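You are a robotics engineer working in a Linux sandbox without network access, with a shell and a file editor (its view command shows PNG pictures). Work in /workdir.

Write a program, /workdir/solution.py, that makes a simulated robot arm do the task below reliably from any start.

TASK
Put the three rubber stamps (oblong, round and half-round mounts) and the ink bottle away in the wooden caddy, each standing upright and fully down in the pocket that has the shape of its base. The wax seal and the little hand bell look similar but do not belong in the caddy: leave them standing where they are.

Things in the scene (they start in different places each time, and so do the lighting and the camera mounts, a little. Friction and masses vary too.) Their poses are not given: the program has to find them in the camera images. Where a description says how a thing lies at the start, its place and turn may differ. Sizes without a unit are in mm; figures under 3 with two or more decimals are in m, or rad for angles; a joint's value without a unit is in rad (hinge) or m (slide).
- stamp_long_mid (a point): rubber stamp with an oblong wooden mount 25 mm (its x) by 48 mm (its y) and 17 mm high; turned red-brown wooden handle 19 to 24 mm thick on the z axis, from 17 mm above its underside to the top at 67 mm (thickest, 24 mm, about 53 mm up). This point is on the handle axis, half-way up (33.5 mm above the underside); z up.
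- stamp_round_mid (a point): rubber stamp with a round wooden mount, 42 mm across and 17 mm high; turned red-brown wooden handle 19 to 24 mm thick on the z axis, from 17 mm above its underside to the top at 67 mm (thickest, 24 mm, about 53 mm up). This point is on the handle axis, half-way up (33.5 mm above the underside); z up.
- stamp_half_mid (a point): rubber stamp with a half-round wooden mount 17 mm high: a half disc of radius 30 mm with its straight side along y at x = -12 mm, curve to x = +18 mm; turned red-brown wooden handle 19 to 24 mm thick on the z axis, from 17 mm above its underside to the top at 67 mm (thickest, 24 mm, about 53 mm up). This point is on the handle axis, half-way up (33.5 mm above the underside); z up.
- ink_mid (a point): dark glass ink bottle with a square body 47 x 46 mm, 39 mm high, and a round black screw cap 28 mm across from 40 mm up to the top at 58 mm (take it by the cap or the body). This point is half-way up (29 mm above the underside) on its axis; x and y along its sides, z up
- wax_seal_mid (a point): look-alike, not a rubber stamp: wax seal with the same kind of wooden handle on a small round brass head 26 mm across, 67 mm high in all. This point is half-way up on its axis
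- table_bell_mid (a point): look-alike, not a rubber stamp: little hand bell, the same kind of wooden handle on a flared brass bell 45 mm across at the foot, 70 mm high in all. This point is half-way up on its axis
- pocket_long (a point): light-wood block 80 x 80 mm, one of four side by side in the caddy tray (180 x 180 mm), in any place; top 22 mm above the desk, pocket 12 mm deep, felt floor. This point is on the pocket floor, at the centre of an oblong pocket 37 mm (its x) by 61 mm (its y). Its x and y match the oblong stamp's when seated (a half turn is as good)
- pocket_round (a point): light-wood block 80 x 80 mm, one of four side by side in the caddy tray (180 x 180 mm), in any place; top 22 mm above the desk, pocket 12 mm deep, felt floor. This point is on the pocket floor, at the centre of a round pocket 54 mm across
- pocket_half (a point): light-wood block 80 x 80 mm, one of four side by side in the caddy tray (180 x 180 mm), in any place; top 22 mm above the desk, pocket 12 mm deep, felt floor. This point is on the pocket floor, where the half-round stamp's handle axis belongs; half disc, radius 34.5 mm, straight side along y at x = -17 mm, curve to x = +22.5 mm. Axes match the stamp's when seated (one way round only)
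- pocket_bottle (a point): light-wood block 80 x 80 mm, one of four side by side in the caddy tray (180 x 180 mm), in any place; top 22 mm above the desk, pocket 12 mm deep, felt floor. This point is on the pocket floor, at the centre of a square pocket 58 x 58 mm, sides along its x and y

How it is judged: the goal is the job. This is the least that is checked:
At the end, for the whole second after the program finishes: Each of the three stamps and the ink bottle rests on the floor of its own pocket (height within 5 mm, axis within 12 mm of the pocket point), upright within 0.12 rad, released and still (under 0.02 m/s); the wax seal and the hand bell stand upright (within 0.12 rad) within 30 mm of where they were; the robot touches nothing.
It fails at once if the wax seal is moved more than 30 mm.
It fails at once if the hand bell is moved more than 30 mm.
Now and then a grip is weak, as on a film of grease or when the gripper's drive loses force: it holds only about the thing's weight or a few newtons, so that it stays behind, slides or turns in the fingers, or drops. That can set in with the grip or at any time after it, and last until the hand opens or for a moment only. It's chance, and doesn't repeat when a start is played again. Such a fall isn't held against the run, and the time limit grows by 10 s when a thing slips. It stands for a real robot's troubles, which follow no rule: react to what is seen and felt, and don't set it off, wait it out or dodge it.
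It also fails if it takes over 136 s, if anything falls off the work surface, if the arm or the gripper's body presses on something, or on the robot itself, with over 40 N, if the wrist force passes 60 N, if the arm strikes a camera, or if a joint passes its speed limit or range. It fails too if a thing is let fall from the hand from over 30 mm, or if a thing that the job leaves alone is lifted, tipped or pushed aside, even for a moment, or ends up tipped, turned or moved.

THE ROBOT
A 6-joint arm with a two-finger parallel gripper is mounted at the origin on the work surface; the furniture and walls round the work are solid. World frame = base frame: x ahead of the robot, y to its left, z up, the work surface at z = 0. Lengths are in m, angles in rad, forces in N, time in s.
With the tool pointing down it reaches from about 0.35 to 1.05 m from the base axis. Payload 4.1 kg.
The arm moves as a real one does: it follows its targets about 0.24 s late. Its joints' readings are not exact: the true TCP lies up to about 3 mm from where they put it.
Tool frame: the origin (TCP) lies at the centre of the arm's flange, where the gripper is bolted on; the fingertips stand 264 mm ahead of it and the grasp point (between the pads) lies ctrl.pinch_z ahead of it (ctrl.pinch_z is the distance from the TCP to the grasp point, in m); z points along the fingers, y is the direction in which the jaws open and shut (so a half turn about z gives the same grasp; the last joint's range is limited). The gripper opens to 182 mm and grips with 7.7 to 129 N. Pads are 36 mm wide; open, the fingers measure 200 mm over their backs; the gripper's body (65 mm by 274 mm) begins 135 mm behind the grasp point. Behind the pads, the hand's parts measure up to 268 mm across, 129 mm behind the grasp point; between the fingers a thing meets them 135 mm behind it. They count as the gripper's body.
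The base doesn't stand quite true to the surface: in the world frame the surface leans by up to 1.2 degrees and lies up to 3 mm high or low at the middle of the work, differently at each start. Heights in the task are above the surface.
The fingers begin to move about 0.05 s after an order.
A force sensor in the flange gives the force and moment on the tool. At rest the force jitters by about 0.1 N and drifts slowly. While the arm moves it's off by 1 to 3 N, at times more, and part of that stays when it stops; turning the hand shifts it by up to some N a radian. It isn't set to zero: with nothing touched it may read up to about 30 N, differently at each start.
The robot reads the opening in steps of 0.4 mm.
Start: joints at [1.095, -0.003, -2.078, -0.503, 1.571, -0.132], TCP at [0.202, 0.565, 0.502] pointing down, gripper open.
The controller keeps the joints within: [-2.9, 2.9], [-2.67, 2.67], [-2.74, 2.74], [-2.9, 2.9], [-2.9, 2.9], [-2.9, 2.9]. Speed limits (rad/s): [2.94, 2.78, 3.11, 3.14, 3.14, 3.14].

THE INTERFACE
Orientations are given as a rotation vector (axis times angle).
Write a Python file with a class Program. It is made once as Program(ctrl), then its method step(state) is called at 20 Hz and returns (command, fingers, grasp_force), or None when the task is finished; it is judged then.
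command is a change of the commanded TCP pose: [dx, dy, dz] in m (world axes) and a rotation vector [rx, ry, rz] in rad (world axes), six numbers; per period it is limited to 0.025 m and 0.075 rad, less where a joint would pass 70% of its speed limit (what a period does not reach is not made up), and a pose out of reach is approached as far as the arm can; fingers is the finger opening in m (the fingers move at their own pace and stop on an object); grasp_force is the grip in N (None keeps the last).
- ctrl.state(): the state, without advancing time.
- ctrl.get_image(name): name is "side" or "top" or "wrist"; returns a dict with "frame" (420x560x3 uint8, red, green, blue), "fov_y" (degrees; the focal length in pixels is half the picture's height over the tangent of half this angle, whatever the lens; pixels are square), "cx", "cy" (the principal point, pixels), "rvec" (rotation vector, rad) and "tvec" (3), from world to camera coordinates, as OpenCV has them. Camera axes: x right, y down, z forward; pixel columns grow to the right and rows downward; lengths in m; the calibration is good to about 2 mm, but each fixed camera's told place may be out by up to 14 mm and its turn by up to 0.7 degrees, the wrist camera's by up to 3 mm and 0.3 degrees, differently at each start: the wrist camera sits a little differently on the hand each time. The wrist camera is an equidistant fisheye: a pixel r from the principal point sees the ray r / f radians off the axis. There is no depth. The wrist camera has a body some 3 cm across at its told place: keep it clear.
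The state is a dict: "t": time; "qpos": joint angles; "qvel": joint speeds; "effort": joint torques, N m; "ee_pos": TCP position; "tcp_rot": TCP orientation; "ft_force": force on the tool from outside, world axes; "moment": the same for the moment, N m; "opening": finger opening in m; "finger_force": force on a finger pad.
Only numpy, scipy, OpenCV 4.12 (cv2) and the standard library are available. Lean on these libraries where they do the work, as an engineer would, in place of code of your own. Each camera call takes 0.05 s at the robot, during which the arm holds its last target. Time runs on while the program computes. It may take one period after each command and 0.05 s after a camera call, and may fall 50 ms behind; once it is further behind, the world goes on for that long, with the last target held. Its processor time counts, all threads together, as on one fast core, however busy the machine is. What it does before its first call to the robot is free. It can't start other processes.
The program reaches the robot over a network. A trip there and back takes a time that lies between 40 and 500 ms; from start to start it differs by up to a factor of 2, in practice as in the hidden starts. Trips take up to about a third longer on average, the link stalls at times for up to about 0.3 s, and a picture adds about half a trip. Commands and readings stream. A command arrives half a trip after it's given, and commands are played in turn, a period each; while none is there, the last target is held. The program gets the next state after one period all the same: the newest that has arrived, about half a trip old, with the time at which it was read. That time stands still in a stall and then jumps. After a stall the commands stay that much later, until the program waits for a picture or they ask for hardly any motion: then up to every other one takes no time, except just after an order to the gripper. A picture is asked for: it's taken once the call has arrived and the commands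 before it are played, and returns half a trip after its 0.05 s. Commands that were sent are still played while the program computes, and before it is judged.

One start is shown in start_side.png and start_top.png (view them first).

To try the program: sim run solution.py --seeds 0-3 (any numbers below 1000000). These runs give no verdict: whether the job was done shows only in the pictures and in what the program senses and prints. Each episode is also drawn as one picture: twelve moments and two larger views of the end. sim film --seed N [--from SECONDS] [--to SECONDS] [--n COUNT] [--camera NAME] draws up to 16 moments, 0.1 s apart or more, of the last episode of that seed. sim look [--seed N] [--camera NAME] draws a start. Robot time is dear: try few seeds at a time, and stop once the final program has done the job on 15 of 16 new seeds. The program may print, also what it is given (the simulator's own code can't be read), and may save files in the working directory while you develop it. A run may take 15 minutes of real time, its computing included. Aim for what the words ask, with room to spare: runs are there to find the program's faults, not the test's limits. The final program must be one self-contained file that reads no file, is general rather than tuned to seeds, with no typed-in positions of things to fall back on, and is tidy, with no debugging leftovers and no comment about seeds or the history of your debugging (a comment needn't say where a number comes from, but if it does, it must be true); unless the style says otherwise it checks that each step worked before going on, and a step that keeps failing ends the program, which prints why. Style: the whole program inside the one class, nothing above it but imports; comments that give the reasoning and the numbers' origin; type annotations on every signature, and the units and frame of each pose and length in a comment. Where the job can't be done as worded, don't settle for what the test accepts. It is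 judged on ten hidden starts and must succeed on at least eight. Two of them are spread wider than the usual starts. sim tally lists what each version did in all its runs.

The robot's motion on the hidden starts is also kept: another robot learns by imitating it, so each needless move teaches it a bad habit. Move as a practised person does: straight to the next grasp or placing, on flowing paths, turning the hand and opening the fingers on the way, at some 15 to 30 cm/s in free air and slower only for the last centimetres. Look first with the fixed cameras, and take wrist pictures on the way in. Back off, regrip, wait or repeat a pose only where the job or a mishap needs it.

View /workdir/start_side.png

View /workdir/start_top.png

```bash
cd /workdir; ls -la; sim --help; sim run --help; sim look --help; sim film --help; nproc; python3 -c "import numpy, scipy, cv2, sys; print(sys.version, numpy.__version__, scipy.__version__, cv2.__version__)"
```

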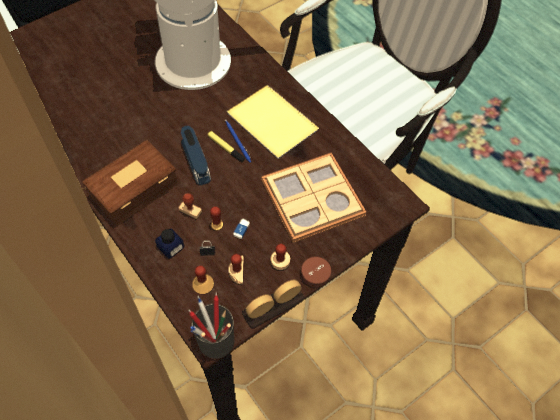

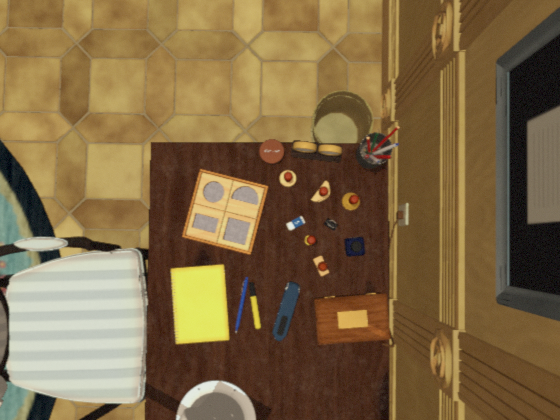

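```text
total 764
drwxr-xr-x  3 agent agent   4096 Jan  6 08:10 .
drwxr-xr-x 23 root  root    4096 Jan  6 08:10 ..
drwxr-xr-x  2 agent agent   4096 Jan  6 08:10 pics
-rw-r--r--  1 agent agent 393651 Jan  1  1970 start_side.png
-rw-r--r--  1 agent agent 369502 Jan  1  1970 start_top.png
usage: sim [-h] {run,look,film,tally} ...

positional arguments:
  {run,look,film,tally}

options:
  -h, --help            show this help message and exit
usage: sim run [-h] [--seeds SEEDS] [--film] program

positional arguments:
  program

options:
  -h, --help     show this help message and exit
  --seeds SEEDS
  --film
usage: sim look [-h] [--seed SEED] [--camera CAMERA]

options:
  -h, --help       show this help message and exit
  --seed SEED
  --camera CAMERA
usage: sim film [-h] [--seed SEED] [--from START] [--to STOP] [--n N]
                [--camera CAMERA]

options:
  -h, --help       show this help message and exit
  --seed SEED
  --from START
  --to STOP
  --n N
  --camera CAMERA
4
3.13.15 (main, Aug  5 2026, 12:25:43) [GCC 15.3.0] 2.3.5 1.16.1 4.12.0
```

```bash
cd /workdir; for s in 0 1 2 3; do sim look --seed $s; done; sim look --seed 0 --camera wrist; ls -la . pics; sim tally; python3 -c "import matplotlib; print(matplotlib.__version__)"; pip list 2>/dev/null
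```

```text
picture: /workdir/pics/look_1.png
picture: /workdir/pics/look_2.png
picture: /workdir/pics/look_3.png
picture: /workdir/pics/look_4.png
picture: /workdir/pics/look_5.png
.:
total 764
drwxr-xr-x  3 agent agent   4096 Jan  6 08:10 .
drwxr-xr-x 23 root  root    4096 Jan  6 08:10 ..
drwxr-xr-x  2 agent agent   4096 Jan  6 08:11 pics
-rw-r--r--  1 agent agent 393651 Jan  1  1970 start_side.png
-rw-r--r--  1 agent agent 369502 Jan  1  1970 start_top.png

pics:
total 1928
drwxr-xr-x 2 agent agent   4096 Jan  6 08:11 .
drwxr-xr-x 3 agent agent   4096 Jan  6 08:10 ..
-rw-r--r-- 1 agent agent 397225 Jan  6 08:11 look_1.png
-rw-r--r-- 1 agent agent 400115 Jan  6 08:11 look_2.png
-rw-r--r-- 1 agent agent 404858 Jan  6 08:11 look_3.png
-rw-r--r-- 1 agent agent 399813 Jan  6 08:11 look_4.png
-rw-r--r-- 1 agent agent 358628 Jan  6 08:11 look_5.png
no runs yet
Traceback (most recent call last):
  File "<string>", line 1, in <module>
    import matplotlib; print(matplotlib.__version__)
    ^^^^^^^^^^^^^^^^^
ModuleNotFoundError: No module named 'matplotlib'
```

View /workdir/pics/look_1.png

View /workdir/pics/look_2.png

View /workdir/pics/look_5.png

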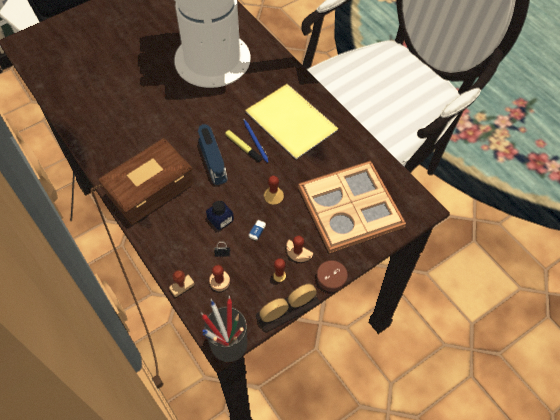

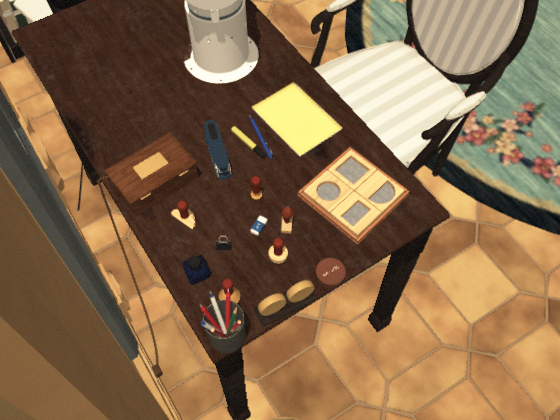

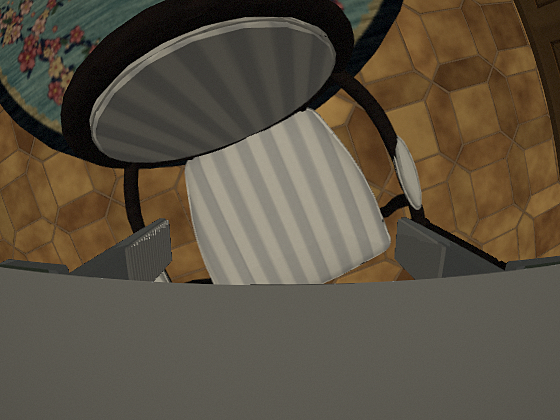

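```bash
cd /workdir; mkdir -p data; cat > probe0.py <<'E'
import numpy as np, pickle, os, time
class Program:
    def __init__(self, ctrl):
        self.c=ctrl
        s=ctrl.state(); print(s, ctrl.pinch_z, [a for a in dir(ctrl) if not a.startswith('_')])
        d={n:ctrl.get_image(n) for n in ('top','side','wrist')}
        for n in d: print(n,{k:v for k,v in d[n].items() if k!='frame'})
        d['state']=ctrl.state(); print(d['state']['t'])
        k=len([f for f in os.listdir('/workdir/data') if f.startswith('fix')])
        pickle.dump(d,open('/workdir/data/fix_%d_%d.pkl'%(time.time()*1000,os.getpid()),'wb'))
    def step(self,s): return None
E
time sim run probe0.py --seeds 0-1; ls data pics
```

```text
seed 0: ran (1.73 s)
  peaks (forces smoothed over 0.04 s; joint_speed as a share of its limit): {'wrist_N': 0.03, 'joint_speed': 0.0}
  printed:
    {'t': 0.0, 'qpos': array([ 1.09548708, -0.00295826, -2.07832452, -0.50315743,  1.57080209,
           -0.13153745]), 'qvel': array([ 0.00096736, -0.00054577, -0.00248713, -0.0005474 , -0.0016479 ,
           -0.00013994]), 'effort': array([-6.91603589e-02, -4.03643514e+01,  3.70072869e+01, -6.43413304e+00,
           -1.03283097e-02,  2.14612366e-03]), 'ee_pos': array([0.2021782 , 0.56481579, 0.50148081]), 'tcp_rot': array([ 2.56813159e+00,  1.80837479e+00, -1.96976581e-03]), 'ft_force': array([ 2.24253231,  4.05738781, -6.78000065]), 'moment': array([ 0.10071901, -0.13126777, -0.04407852]), 'finger_force': 0.0, 'opening': 0.182308} 0.2522 ['Unreachable', 'get_image', 'pinch_z', 'state']
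    top {'fov_y': 42.0771075550198, 'cx': 270.0866233033002, 'cy': 213.60581506137288, 'rvec': array([ 2.18412918, -2.19133504,  0.0509464 ]), 'tvec': array([-0.11494221,  0.52631992,  1.35098714])}
    side {'fov_y': 37.65335335816704, 'cx': 272.29196405656046, 'cy': 207.2482952947513, 'rvec': array([ 2.31374156,  1.22412417, -0.35916084]), 'tvec': array([-0.15704595, -0.37715925,  1.62303692])}
    wrist {'fov_y': 65.70646984690485, 'cx': 276.198820475856, 'cy': 210.09728177777833, 'rvec': array([-2.90241441,  0.50465439,  0.05090612]), 'tvec': array([0.00630456, 0.56217902, 0.60355612])}
    0.4
seed 1: ran (1.77 s)
  peaks (forces smoothed over 0.04 s; joint_speed as a share of its limit): {'wrist_N': 0.03, 'joint_speed': 0.0}
  printed:
    {'t': 0.0, 'qpos': array([ 1.0955134 , -0.00295234, -2.07835456, -0.50317638,  1.57081125,
           -0.13149162]), 'qvel': array([-4.15589345e-04,  2.79329491e-04, -1.92979210e-03, -6.88117418e-05,
            2.36930798e-03,  1.80428757e-03]), 'effort': array([-4.99151711e-01, -3.94031590e+01,  3.73466784e+01, -6.46956362e+00,
           -2.43770120e-02,  5.16425238e-03]), 'ee_pos': array([0.20216032, 0.5648163 , 0.5014636 ]), 'tcp_rot': array([ 2.56814937e+00,  1.80834983e+00, -2.00008126e-03]), 'ft_force': array([ 0.53438116, -4.04824012, -1.75317721]), 'moment': array([-0.03350633,  0.02194469, -0.04317883]), 'finger_force': 0.0, 'opening': 0.182308} 0.2522 ['Unreachable', 'get_image', 'pinch_z', 'state']
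    top {'fov_y': 42.0771075550198, 'cx': 270.0866233033002, 'cy': 213.60581506137288, 'rvec': array([ 2.19308783, -2.23511592,  0.02091118]), 'tvec': array([-0.11530366,  0.48542728,  1.35645957])}
    side {'fov_y': 37.65335335816704, 'cx': 272.29196405656046, 'cy': 207.2482952947513, 'rvec': array([ 2.31388165,  1.26017897, -0.38568137]), 'tvec': array([-0.13638048, -0.40376395,  1.64923481])}
    wrist {'fov_y': 65.70646984690485, 'cx': 276.198820475856, 'cy': 210.09728177777833, 'rvec': array([-2.90242316,  0.50464237,  0.05090861]), 'tvec': array([0.00630806, 0.56217887, 0.60355625])}
    0.4333
2 run
data:
fix_1799223093535_940.pkl
fix_1799223093540_941.pkl

pics:
look_1.png
look_2.png
look_3.png
look_4.png
look_5.png

real	0m2.497s
user	0m0.025s
sys	0m0.008s
```

```bash
cd /workdir; cat > v1.py <<'E'
import pickle,glob,numpy as np,cv2
from scipy.spatial.transform import Rotation as R
np.set_printoptions(precision=4,suppress=True)
ims=[]
for f in sorted(glob.glob('data/fix*')):
    d=pickle.load(open(f,'rb'))
    s=d['state'];Rt=R.from_rotvec(s['tcp_rot']).as_matrix()
    print(Rt)
    row=[]
    for n in ('top','side','wrist'):
        c=d[n];Rc=R.from_rotvec(c['rvec']).as_matrix();C=-Rc.T@c['tvec']
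        print(n,C,Rc[2])
        if n=='wrist': print(Rt.T@(C-s['ee_pos']),'\n',Rt.T@Rc.T)
        else:
            fo=210/np.tan(np.radians(c['fov_y'])/2)
            X,Y=np.meshgrid(np.arange(-0.45,0.4,0.001),np.arange(0.95,0.15,-0.001))
            P=np.stack([Y,-X,0*X],-1)@Rc.T+c['tvec']
            row.append(cv2.remap(c['frame'],(P[...,0]/P[...,2]*fo+c['cx']).astype('f4'),(P[...,1]/P[...,2]*fo+c['cy']).astype('f4'),cv2.INTER_CUBIC))
    ims.append(np.hstack(row))
im=np.vstack(ims).copy()
cv2.imwrite('o.png',im[...,::-1])
E
python3 v1.py
```

View /workdir/o.png

```text
[[ 0.3371  0.9415 -0.0007]
 [ 0.9415 -0.3371 -0.0013]
 [-0.0014 -0.0002 -1.    ]]
top [ 0.4486 -0.1304  1.3774] [ 0.0567  0.01   -0.9983]
side [ 1.0741 -0.538   1.1654] [-0.4454  0.3012 -0.8431]
wrist [0.2205 0.6327 0.481 ] [-0.0669 -0.1852 -0.9804]
[ 0.0702 -0.0057  0.0203] 
 [[-0.0005 -0.9807 -0.1955]
 [ 1.     -0.0005 -0.0004]
 [ 0.0003 -0.1955  0.9807]]
[[ 0.337   0.9415 -0.0007]
 [ 0.9415 -0.337  -0.0013]
 [-0.0014 -0.0002 -1.    ]]
top [ 0.4605 -0.1212  1.3646] [ 0.0166 -0.0024 -0.9999]
side [ 1.1111 -0.5195  1.182 ] [-0.4556  0.2709 -0.848 ]
wrist [0.2205 0.6327 0.481 ] [-0.0669 -0.1852 -0.9804]
[ 0.0702 -0.0056  0.0203] 
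 [[-0.0006 -0.9807 -0.1955]
 [ 1.     -0.0005 -0.0004]
 [ 0.0003 -0.1955  0.9807]]
```

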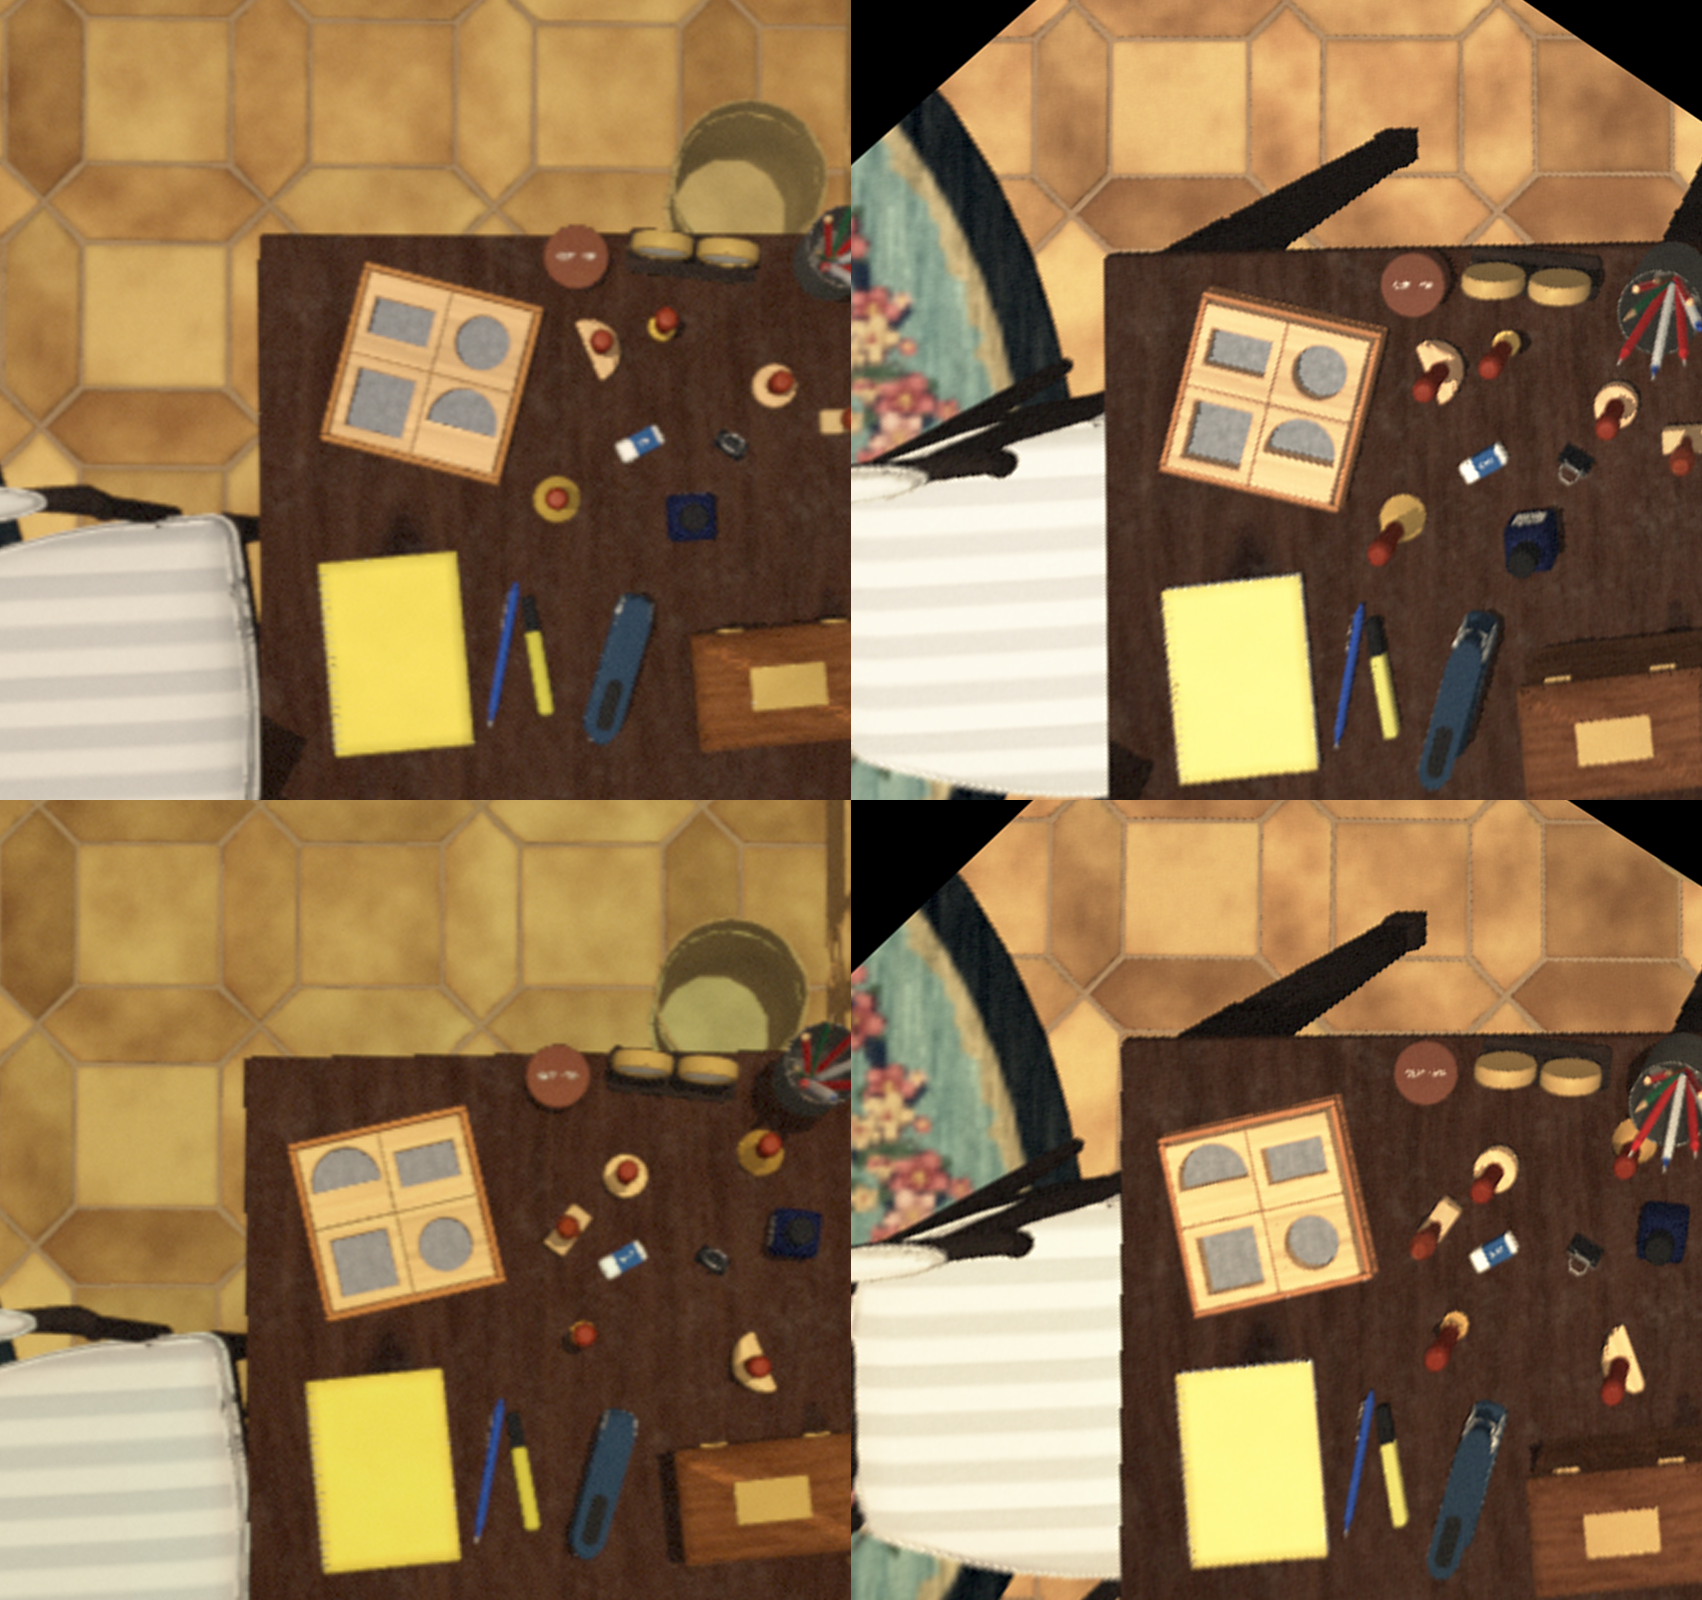

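```bash
cd /workdir; cat > probe1.py <<'E'
import numpy as np, pickle, os, time
from scipy.spatial.transform import Rotation as R
class Program:
    def __init__(self, ctrl):
        self.c=ctrl; s=ctrl.state(); self.p=s['ee_pos'].copy(); self.R=R.from_rotvec(s['tcp_rot'])
        self.yaw=np.arctan2(*self.R.as_matrix()[[1,0],0])
        self.log=[];self.pics=[];self.f=0.06
        self.g=self.run()
    def pic(self,n):
        t=self.s['t'];d=self.c.get_image(n);d['name']=n;d['t0']=t;d['state']=self.c.state();d['cmd']=self.p.copy();self.pics.append(d)
    def go(self,p,yaw,T):
        p0=self.p.copy();y0=self.yaw;n=int(T*20)
        for i in range(1,n+1):
            u=i/n;u=u*u*(3-2*u)
            q=p0+(np.array(p)-p0)*u;self.yaw=y0+(yaw-y0)*u
            Rn=R.from_euler('z',self.yaw)*R.from_euler('x',np.pi)
            c=np.r_[q-self.p,(Rn*self.R.inv()).as_rotvec()];self.p=q;self.R=Rn
            yield c
    def wait(self,n):
        for i in range(n): yield np.zeros(6)
    def run(self):
        self.pic('top');self.pic('side')
        yield from self.go([0.52,0.03,0.42],0.3,3.0)
        self.pic('wrist')
        yield from self.wait(12)
        self.pic('wrist');self.pic('side');self.pic('top')
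        yield from self.go([0.55,-0.15,0.37],0,1.2)
        self.pic('wrist')
        yield from self.go([0.5,-0.28,0.46],-1.57,1.8)
        self.pic('wrist');self.pic('side')
        self.f=0.024
        yield from self.go([0.47,-0.28,0.38],1.57,3.5)
        self.pic('wrist');self.pic('side');self.pic('top')
        yield from self.wait(12)
        pickle.dump((self.log,self.pics),open('/workdir/data/p1_%d.pkl'%(time.time()*1000),'wb'))
    def step(self,s):
        self.s=s
        c=next(self.g,None)
        self.log.append((s,self.p.copy(),self.yaw,self.f))
        return None if c is None else (c,self.f,20)
E
time sim run probe1.py --seeds 0; ls data pics
cat > v2.py <<'E'
import pickle,glob,numpy as np,cv2
np.set_printoptions(precision=4,suppress=True,linewidth=200)
log,pics=pickle.load(open(sorted(glob.glob('data/p1*'))[-1],'rb'))
for s,p,y,f in log[::4]: print('%.2f'%s['t'],p,s['ee_pos'],s['qpos'],s['ft_force'],'%.4f'%s['opening'])
for d in pics: print(d['name'],d['t0'],d['state']['t'],d['cmd'],d['state']['ee_pos'],-cv2.Rodrigues(d['rvec'])[0].T@d['tvec'])
w=[d['frame'] for d in pics if d['name']=='wrist']; o=[d['frame'] for d in pics if d['name']!='wrist']
a=w+o[2:]+[0*w[0]]*3
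cv2.imwrite('o.png',np.vstack([np.hstack(a[i:i+3]) for i in (0,3,6,9)])[...,::-1])
E
python3 v2.py
```

View /workdir/o.png

```text
seed 0: ran (13.77 s)
  peaks (forces smoothed over 0.04 s; joint_speed as a share of its limit): {'wrist_N': 1.31, 'joint_speed': 0.43}
seed 0 drawn, picture: /workdir/pics/film_3_0.png
1 run
data:
fix_1799223093535_940.pkl
fix_1799223093540_941.pkl
p1_1799223199109.pkl

pics:
film_3_0.png
look_1.png
look_2.png
look_3.png
look_4.png
look_5.png
0.00 [0.2024 0.5644 0.5014] [0.2022 0.5648 0.5015] [ 1.0955 -0.003  -2.0783 -0.5032  1.5708 -0.1315] [ 2.2425  4.0574 -6.78  ] 0.1823
0.45 [0.2084 0.5543 0.4999] [0.2022 0.5648 0.5015] [ 1.0955 -0.003  -2.0783 -0.5032  1.5708 -0.1315] [ 2.386   4.0274 -6.6318] 0.1704
0.66 [0.2215 0.5323 0.4965] [0.2025 0.5637 0.5037] [ 1.0941 -0.0071 -2.0788 -0.5032  1.5708 -0.1315] [ 1.1703  5.4644 -5.8555] 0.1203
0.85 [0.2405 0.5004 0.4917] [0.2109 0.5496 0.5014] [ 1.0702 -0.0276 -2.1055 -0.5104  1.5708 -0.1315] [ 2.2409  3.8697 -6.5669] 0.0724
1.05 [0.2643 0.4603 0.4856] [0.2267 0.5238 0.4964] [ 1.024  -0.0628 -2.1514 -0.5195  1.5708 -0.1315] [ 2.4539  4.6656 -6.6756] 0.0601
1.26 [0.2917 0.4141 0.4785] [0.2483 0.4882 0.491 ] [ 0.9561 -0.1104 -2.2086 -0.5292  1.5708 -0.1351] [ 2.8194  4.5363 -6.79  ] 0.0601
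1.46 [0.3217 0.3636 0.4708] [0.273  0.4468 0.4848] [ 0.8714 -0.1611 -2.268  -0.5381  1.5708 -0.1484] [ 4.0431  3.6873 -7.6293] 0.0601
1.66 [0.3531 0.3108 0.4628] [0.301  0.3997 0.4777] [ 0.7674 -0.2102 -2.3256 -0.5469  1.5708 -0.1711] [ 5.238   3.6344 -5.9991] 0.0601
1.85 [0.3848 0.2574 0.4546] [0.33   0.3511 0.4703] [ 0.6524 -0.2483 -2.3735 -0.5572  1.5708 -0.2018] [ 6.6364  2.9254 -7.3834] 0.0601
2.06 [0.4157 0.2055 0.4467] [0.3625 0.2964 0.4619] [ 0.5164 -0.2717 -2.4129 -0.5735  1.5708 -0.2424] [ 6.7231  2.5075 -6.6454] 0.0601
2.25 [0.4446 0.1569 0.4393] [0.3921 0.2458 0.4553] [ 0.389  -0.2745 -2.435  -0.5952  1.5708 -0.2818] [ 7.7314  1.6206 -6.1522] 0.0601
2.46 [0.4703 0.1136 0.4327] [0.4229 0.1927 0.4495] [ 0.2574 -0.2562 -2.4423 -0.6259  1.5708 -0.3208] [ 7.9586  1.0732 -7.2965] 0.0601
2.66 [0.4919 0.0773 0.4272] [0.4485 0.1454 0.4384] [ 0.1457 -0.2165 -2.4423 -0.6581  1.5708 -0.3504] [ 9.0775  0.2843 -6.529 ] 0.0601
2.85 [0.508  0.0501 0.4231] [0.4703 0.1056 0.4296] [ 0.0568 -0.171  -2.4311 -0.6867  1.5708 -0.3699] [ 9.4795 -1.5192 -6.2993] 0.0601
3.05 [0.5177 0.0339 0.4206] [0.4903 0.0715 0.4248] [-0.0147 -0.125  -2.4093 -0.7112  1.5708 -0.382 ] [ 9.6419 -2.111  -6.2174] 0.0601
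3.25 [0.52 0.03 0.42] [0.5074 0.047  0.4225] [-0.0628 -0.084  -2.383  -0.7282  1.5708 -0.3896] [10.1431 -1.9581 -6.3385] 0.0601
3.61 [0.52 0.03 0.42] [0.5191 0.0311 0.4206] [-0.0921 -0.0545 -2.363  -0.7386  1.5708 -0.3934] [ 9.4597 -1.4    -7.5373] 0.0601
3.80 [0.52 0.03 0.42] [0.5197 0.0305 0.4209] [-0.0932 -0.0533 -2.3617 -0.7392  1.5708 -0.3937] [ 9.6655 -1.4968 -7.0732] 0.0601
4.01 [0.5202 0.0291 0.4197] [0.5199 0.0302 0.4208] [-0.0936 -0.0527 -2.3613 -0.7394  1.5708 -0.3938] [ 9.6344 -1.1534 -7.0121] 0.0601
4.63 [0.5234 0.0098 0.4144] [0.52   0.03   0.4207] [-0.094  -0.0523 -2.3611 -0.7394  1.5708 -0.394 ] [ 9.6874 -0.9273 -6.8707] 0.0601
4.83 [ 0.5295 -0.027   0.4042] [0.5213 0.0237 0.4195] [-0.106  -0.0469 -2.3611 -0.7465  1.5708 -0.3956] [ 9.7519 -0.7096 -6.8168] 0.0601
5.03 [ 0.5369 -0.0712  0.3919] [ 0.5255 -0.0006  0.4123] [-0.1515 -0.0232 -2.3611 -0.7692  1.5708 -0.4004] [10.5623 -1.5905 -6.8382] 0.0601
5.24 [ 0.5438 -0.113   0.3803] [ 0.5322 -0.0404  0.4008] [-0.2238  0.0207 -2.3546 -0.8053  1.5708 -0.4059] [10.7011 -3.5278 -6.4011] 0.0601
5.44 [ 0.5487 -0.1423  0.3721] [ 0.5393 -0.0833  0.3887] [-0.298   0.0739 -2.3386 -0.8417  1.5708 -0.4083] [10.147  -3.3736 -6.2297] 0.0601
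5.64 [ 0.5499 -0.1503  0.3702] [ 0.5453 -0.1213  0.378 ] [-0.3602  0.1248 -2.3174 -0.8708  1.5708 -0.4084] [ 9.9252 -4.6912 -7.0126] 0.0601
5.98 [ 0.5474 -0.1568  0.3747] [ 0.5496 -0.1483  0.3711] [-0.4022  0.1619 -2.298  -0.89    1.5708 -0.4068] [10.8489 -4.386  -6.4996] 0.0601
6.18 [ 0.5422 -0.1703  0.3841] [ 0.5494 -0.1515  0.3718] [-0.4077  0.1623 -2.2963 -0.8903  1.5708 -0.3804] [10.7551 -4.5135 -6.3685] 0.0601
6.39 [ 0.5351 -0.1886  0.3967] [ 0.5466 -0.1609  0.3764] [-0.4248  0.1514 -2.2931 -0.8763  1.5708 -0.2885] [11.0209 -6.0559 -7.4082] 0.0601
6.58 [ 0.5271 -0.2096  0.4113] [ 0.5414 -0.1748  0.3863] [-0.4511  0.1277 -2.287  -0.847   1.5708 -0.1463] [10.2278 -8.2458 -7.2238] 0.0601
6.78 [ 0.5188 -0.2311  0.4261] [ 0.5343 -0.1936  0.3993] [-0.4865  0.0985 -2.2766 -0.8075  1.5708  0.0439] [  9.8299 -10.6736  -7.2658] 0.0601
6.99 [ 0.5112 -0.251   0.4399] [ 0.5261 -0.2155  0.4145] [-0.5276  0.0677 -2.261  -0.7615  1.5708  0.2652] [  9.6034 -12.9253  -6.4751] 0.0601
7.19 [ 0.5049 -0.2672  0.4511] [ 0.5181 -0.2365  0.4291] [-0.5668  0.0419 -2.2429 -0.7178  1.5708  0.4775] [  6.978  -14.1932  -5.8519] 0.0601
7.39 [ 0.501  -0.2774  0.4582] [ 0.5109 -0.2553  0.4422] [-0.6017  0.0218 -2.2241 -0.6791  1.5708  0.6676] [  4.5701 -15.5538  -5.232 ] 0.0601
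7.58 [ 0.5  -0.28  0.46] [ 0.5054 -0.2694  0.4519] [-0.6275  0.0088 -2.2086 -0.6507  1.5708  0.8087] [  4.2122 -16.7785  -7.3345] 0.0601
8.08 [ 0.4996 -0.28    0.4588] [ 0.5004 -0.2797  0.4602] [-0.6474 -0.0043 -2.1959 -0.6221  1.5708  0.9192] [  2.2881 -16.7481  -6.8774] 0.0463
8.28 [ 0.4986 -0.28    0.4564] [ 0.5001 -0.2799  0.4605] [-0.6479 -0.0051 -2.1958 -0.6214  1.5708  0.9073] [  2.2536 -16.8641  -7.1082] 0.0245
8.48 [ 0.4973 -0.28    0.4527] [ 0.4999 -0.2802  0.4605] [-0.6487 -0.0051 -2.1958 -0.6213  1.5708  0.8442] [  2.891  -17.0094  -6.602 ] 0.0241
8.68 [ 0.4956 -0.28    0.4481] [ 0.4998 -0.2809  0.4613] [-0.6498 -0.0051 -2.1958 -0.6248  1.5708  0.734 ] [  3.8284 -16.8595  -7.6402] 0.0241
8.88 [ 0.4935 -0.28    0.4427] [ 0.4984 -0.281   0.4605] [-0.6513 -0.005  -2.2015 -0.636   1.5708  0.5873] [  5.0742 -15.9286  -7.3497] 0.0241
9.07 [ 0.4913 -0.28    0.4367] [ 0.4966 -0.281   0.4558] [-0.6533 -0.0008 -2.2112 -0.6503  1.5708  0.3977] [  6.9873 -15.4015  -6.0413] 0.0241
9.28 [ 0.4888 -0.28    0.4302] [ 0.4945 -0.2811  0.4499] [-0.6556  0.0052 -2.2226 -0.6676  1.5708  0.1682] [  9.1557 -13.4348  -6.4484] 0.0241
9.47 [ 0.4863 -0.28    0.4234] [ 0.4924 -0.2811  0.4439] [-0.658   0.0115 -2.2339 -0.6854  1.5708 -0.0651] [ 10.3243 -11.4993  -5.8207] 0.0241
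9.68 [ 0.4837 -0.28    0.4166] [ 0.49   -0.2812  0.4373] [-0.6608  0.0189 -2.2464 -0.7052  1.5708 -0.3242] [11.5708 -9.1844 -5.544 ] 0.0241
9.88 [ 0.4812 -0.28    0.4098] [ 0.4876 -0.2813  0.4305] [-0.6636  0.027  -2.259  -0.7258  1.5708 -0.5924] [10.6103 -5.3083 -6.236 ] 0.0241
10.07 [ 0.4787 -0.28    0.4033] [ 0.4851 -0.2814  0.4236] [-0.6665  0.0357 -2.2715 -0.7466  1.5708 -0.8623] [10.2802 -1.7234 -6.6439] 0.0241
10.28 [ 0.4765 -0.28    0.3973] [ 0.4827 -0.2815  0.4168] [-0.6693  0.0446 -2.2834 -0.7672  1.5708 -1.127 ] [ 8.2474 -0.8667 -6.3589] 0.0241
10.47 [ 0.4744 -0.28    0.3919] [ 0.4804 -0.2816  0.4103] [-0.672   0.0535 -2.2947 -0.787   1.5708 -1.3794] [ 7.7886  1.8526 -6.0537] 0.0241
10.68 [ 0.4727 -0.28    0.3873] [ 0.4781 -0.2817  0.4041] [-0.6747  0.0626 -2.3052 -0.8062  1.5708 -1.6216] [ 5.8558  3.0757 -5.3219] 0.0241
10.88 [ 0.4714 -0.28    0.3836] [ 0.4763 -0.2817  0.399 ] [-0.6768  0.0702 -2.3137 -0.822   1.5708 -1.8188] [ 2.8477  3.4913 -6.6848] 0.0241
11.07 [ 0.4704 -0.28    0.3812] [ 0.4747 -0.2818  0.3945] [-0.6787  0.0772 -2.321  -0.8359  1.5708 -1.9915] [ 1.0854  4.4146 -7.4328] 0.0241
11.28 [ 0.47 -0.28  0.38] [ 0.4735 -0.2818  0.391 ] [-0.6802  0.0829 -2.3268 -0.847   1.5708 -2.1279] [-0.4563  4.2406 -6.6305] 0.0241
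11.92 [ 0.47 -0.28  0.38] [ 0.4703 -0.2802  0.3814] [-0.6816  0.0944 -2.3412 -0.8646  1.5708 -2.2502] [-0.8479  4.1081 -6.5114] 0.0241
12.11 [ 0.47 -0.28  0.38] [ 0.4701 -0.28    0.3809] [-0.6816  0.0949 -2.342  -0.8654  1.5708 -2.2513] [-1.0548  4.0162 -6.588 ] 0.0241
12.32 [ 0.47 -0.28  0.38] [ 0.47   -0.28    0.3808] [-0.6816  0.095  -2.3423 -0.8658  1.5708 -2.2515] [-1.1799  4.2104 -6.8078] 0.0241
top 0.0 0.1083 [0.2022 0.5648 0.5015] [0.2022 0.5648 0.5015] [ 0.4486 -0.1304  1.3774]
side 0.0 0.2583 [0.2022 0.5648 0.5015] [0.2022 0.5648 0.5015] [ 1.0741 -0.538   1.1654]
wrist 3.25 3.4083 [0.52 0.03 0.42] [0.5159 0.0356 0.4211] [0.5767 0.0685 0.4016]
wrist 4.0083 4.1583 [0.52 0.03 0.42] [0.52   0.0301 0.4207] [0.5853 0.0563 0.4005]
side 4.0083 4.3 [0.52 0.03 0.42] [0.52   0.0301 0.4207] [ 1.0741 -0.538   1.1654]
top 4.0083 4.4417 [0.52 0.03 0.42] [0.52   0.0301 0.4207] [ 0.4486 -0.1304  1.3774]
wrist 5.6417 5.7833 [ 0.55 -0.15  0.37] [ 0.5483 -0.1393  0.3732] [ 0.6166 -0.1218  0.3553]
wrist 7.5833 7.7417 [ 0.5  -0.28  0.46] [ 0.5026 -0.2767  0.457 ] [ 0.5162 -0.3424  0.4343]
side 7.5833 7.8833 [ 0.5  -0.28  0.46] [ 0.5012 -0.2792  0.4587] [ 1.0741 -0.538   1.1654]
wrist 11.375 11.525 [ 0.47 -0.28  0.38] [ 0.4725 -0.2818  0.3885] [ 0.4711 -0.2116  0.3685]
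side 11.375 11.6667 [ 0.47 -0.28  0.38] [ 0.4713 -0.2809  0.3849] [ 1.0741 -0.538   1.1654]
top 11.375 11.8167 [ 0.47 -0.28  0.38] [ 0.4704 -0.2803  0.382 ] [ 0.4486 -0.1304  1.3774]

real	0m10.215s
user	0m0.025s
sys	0m0.010s
```

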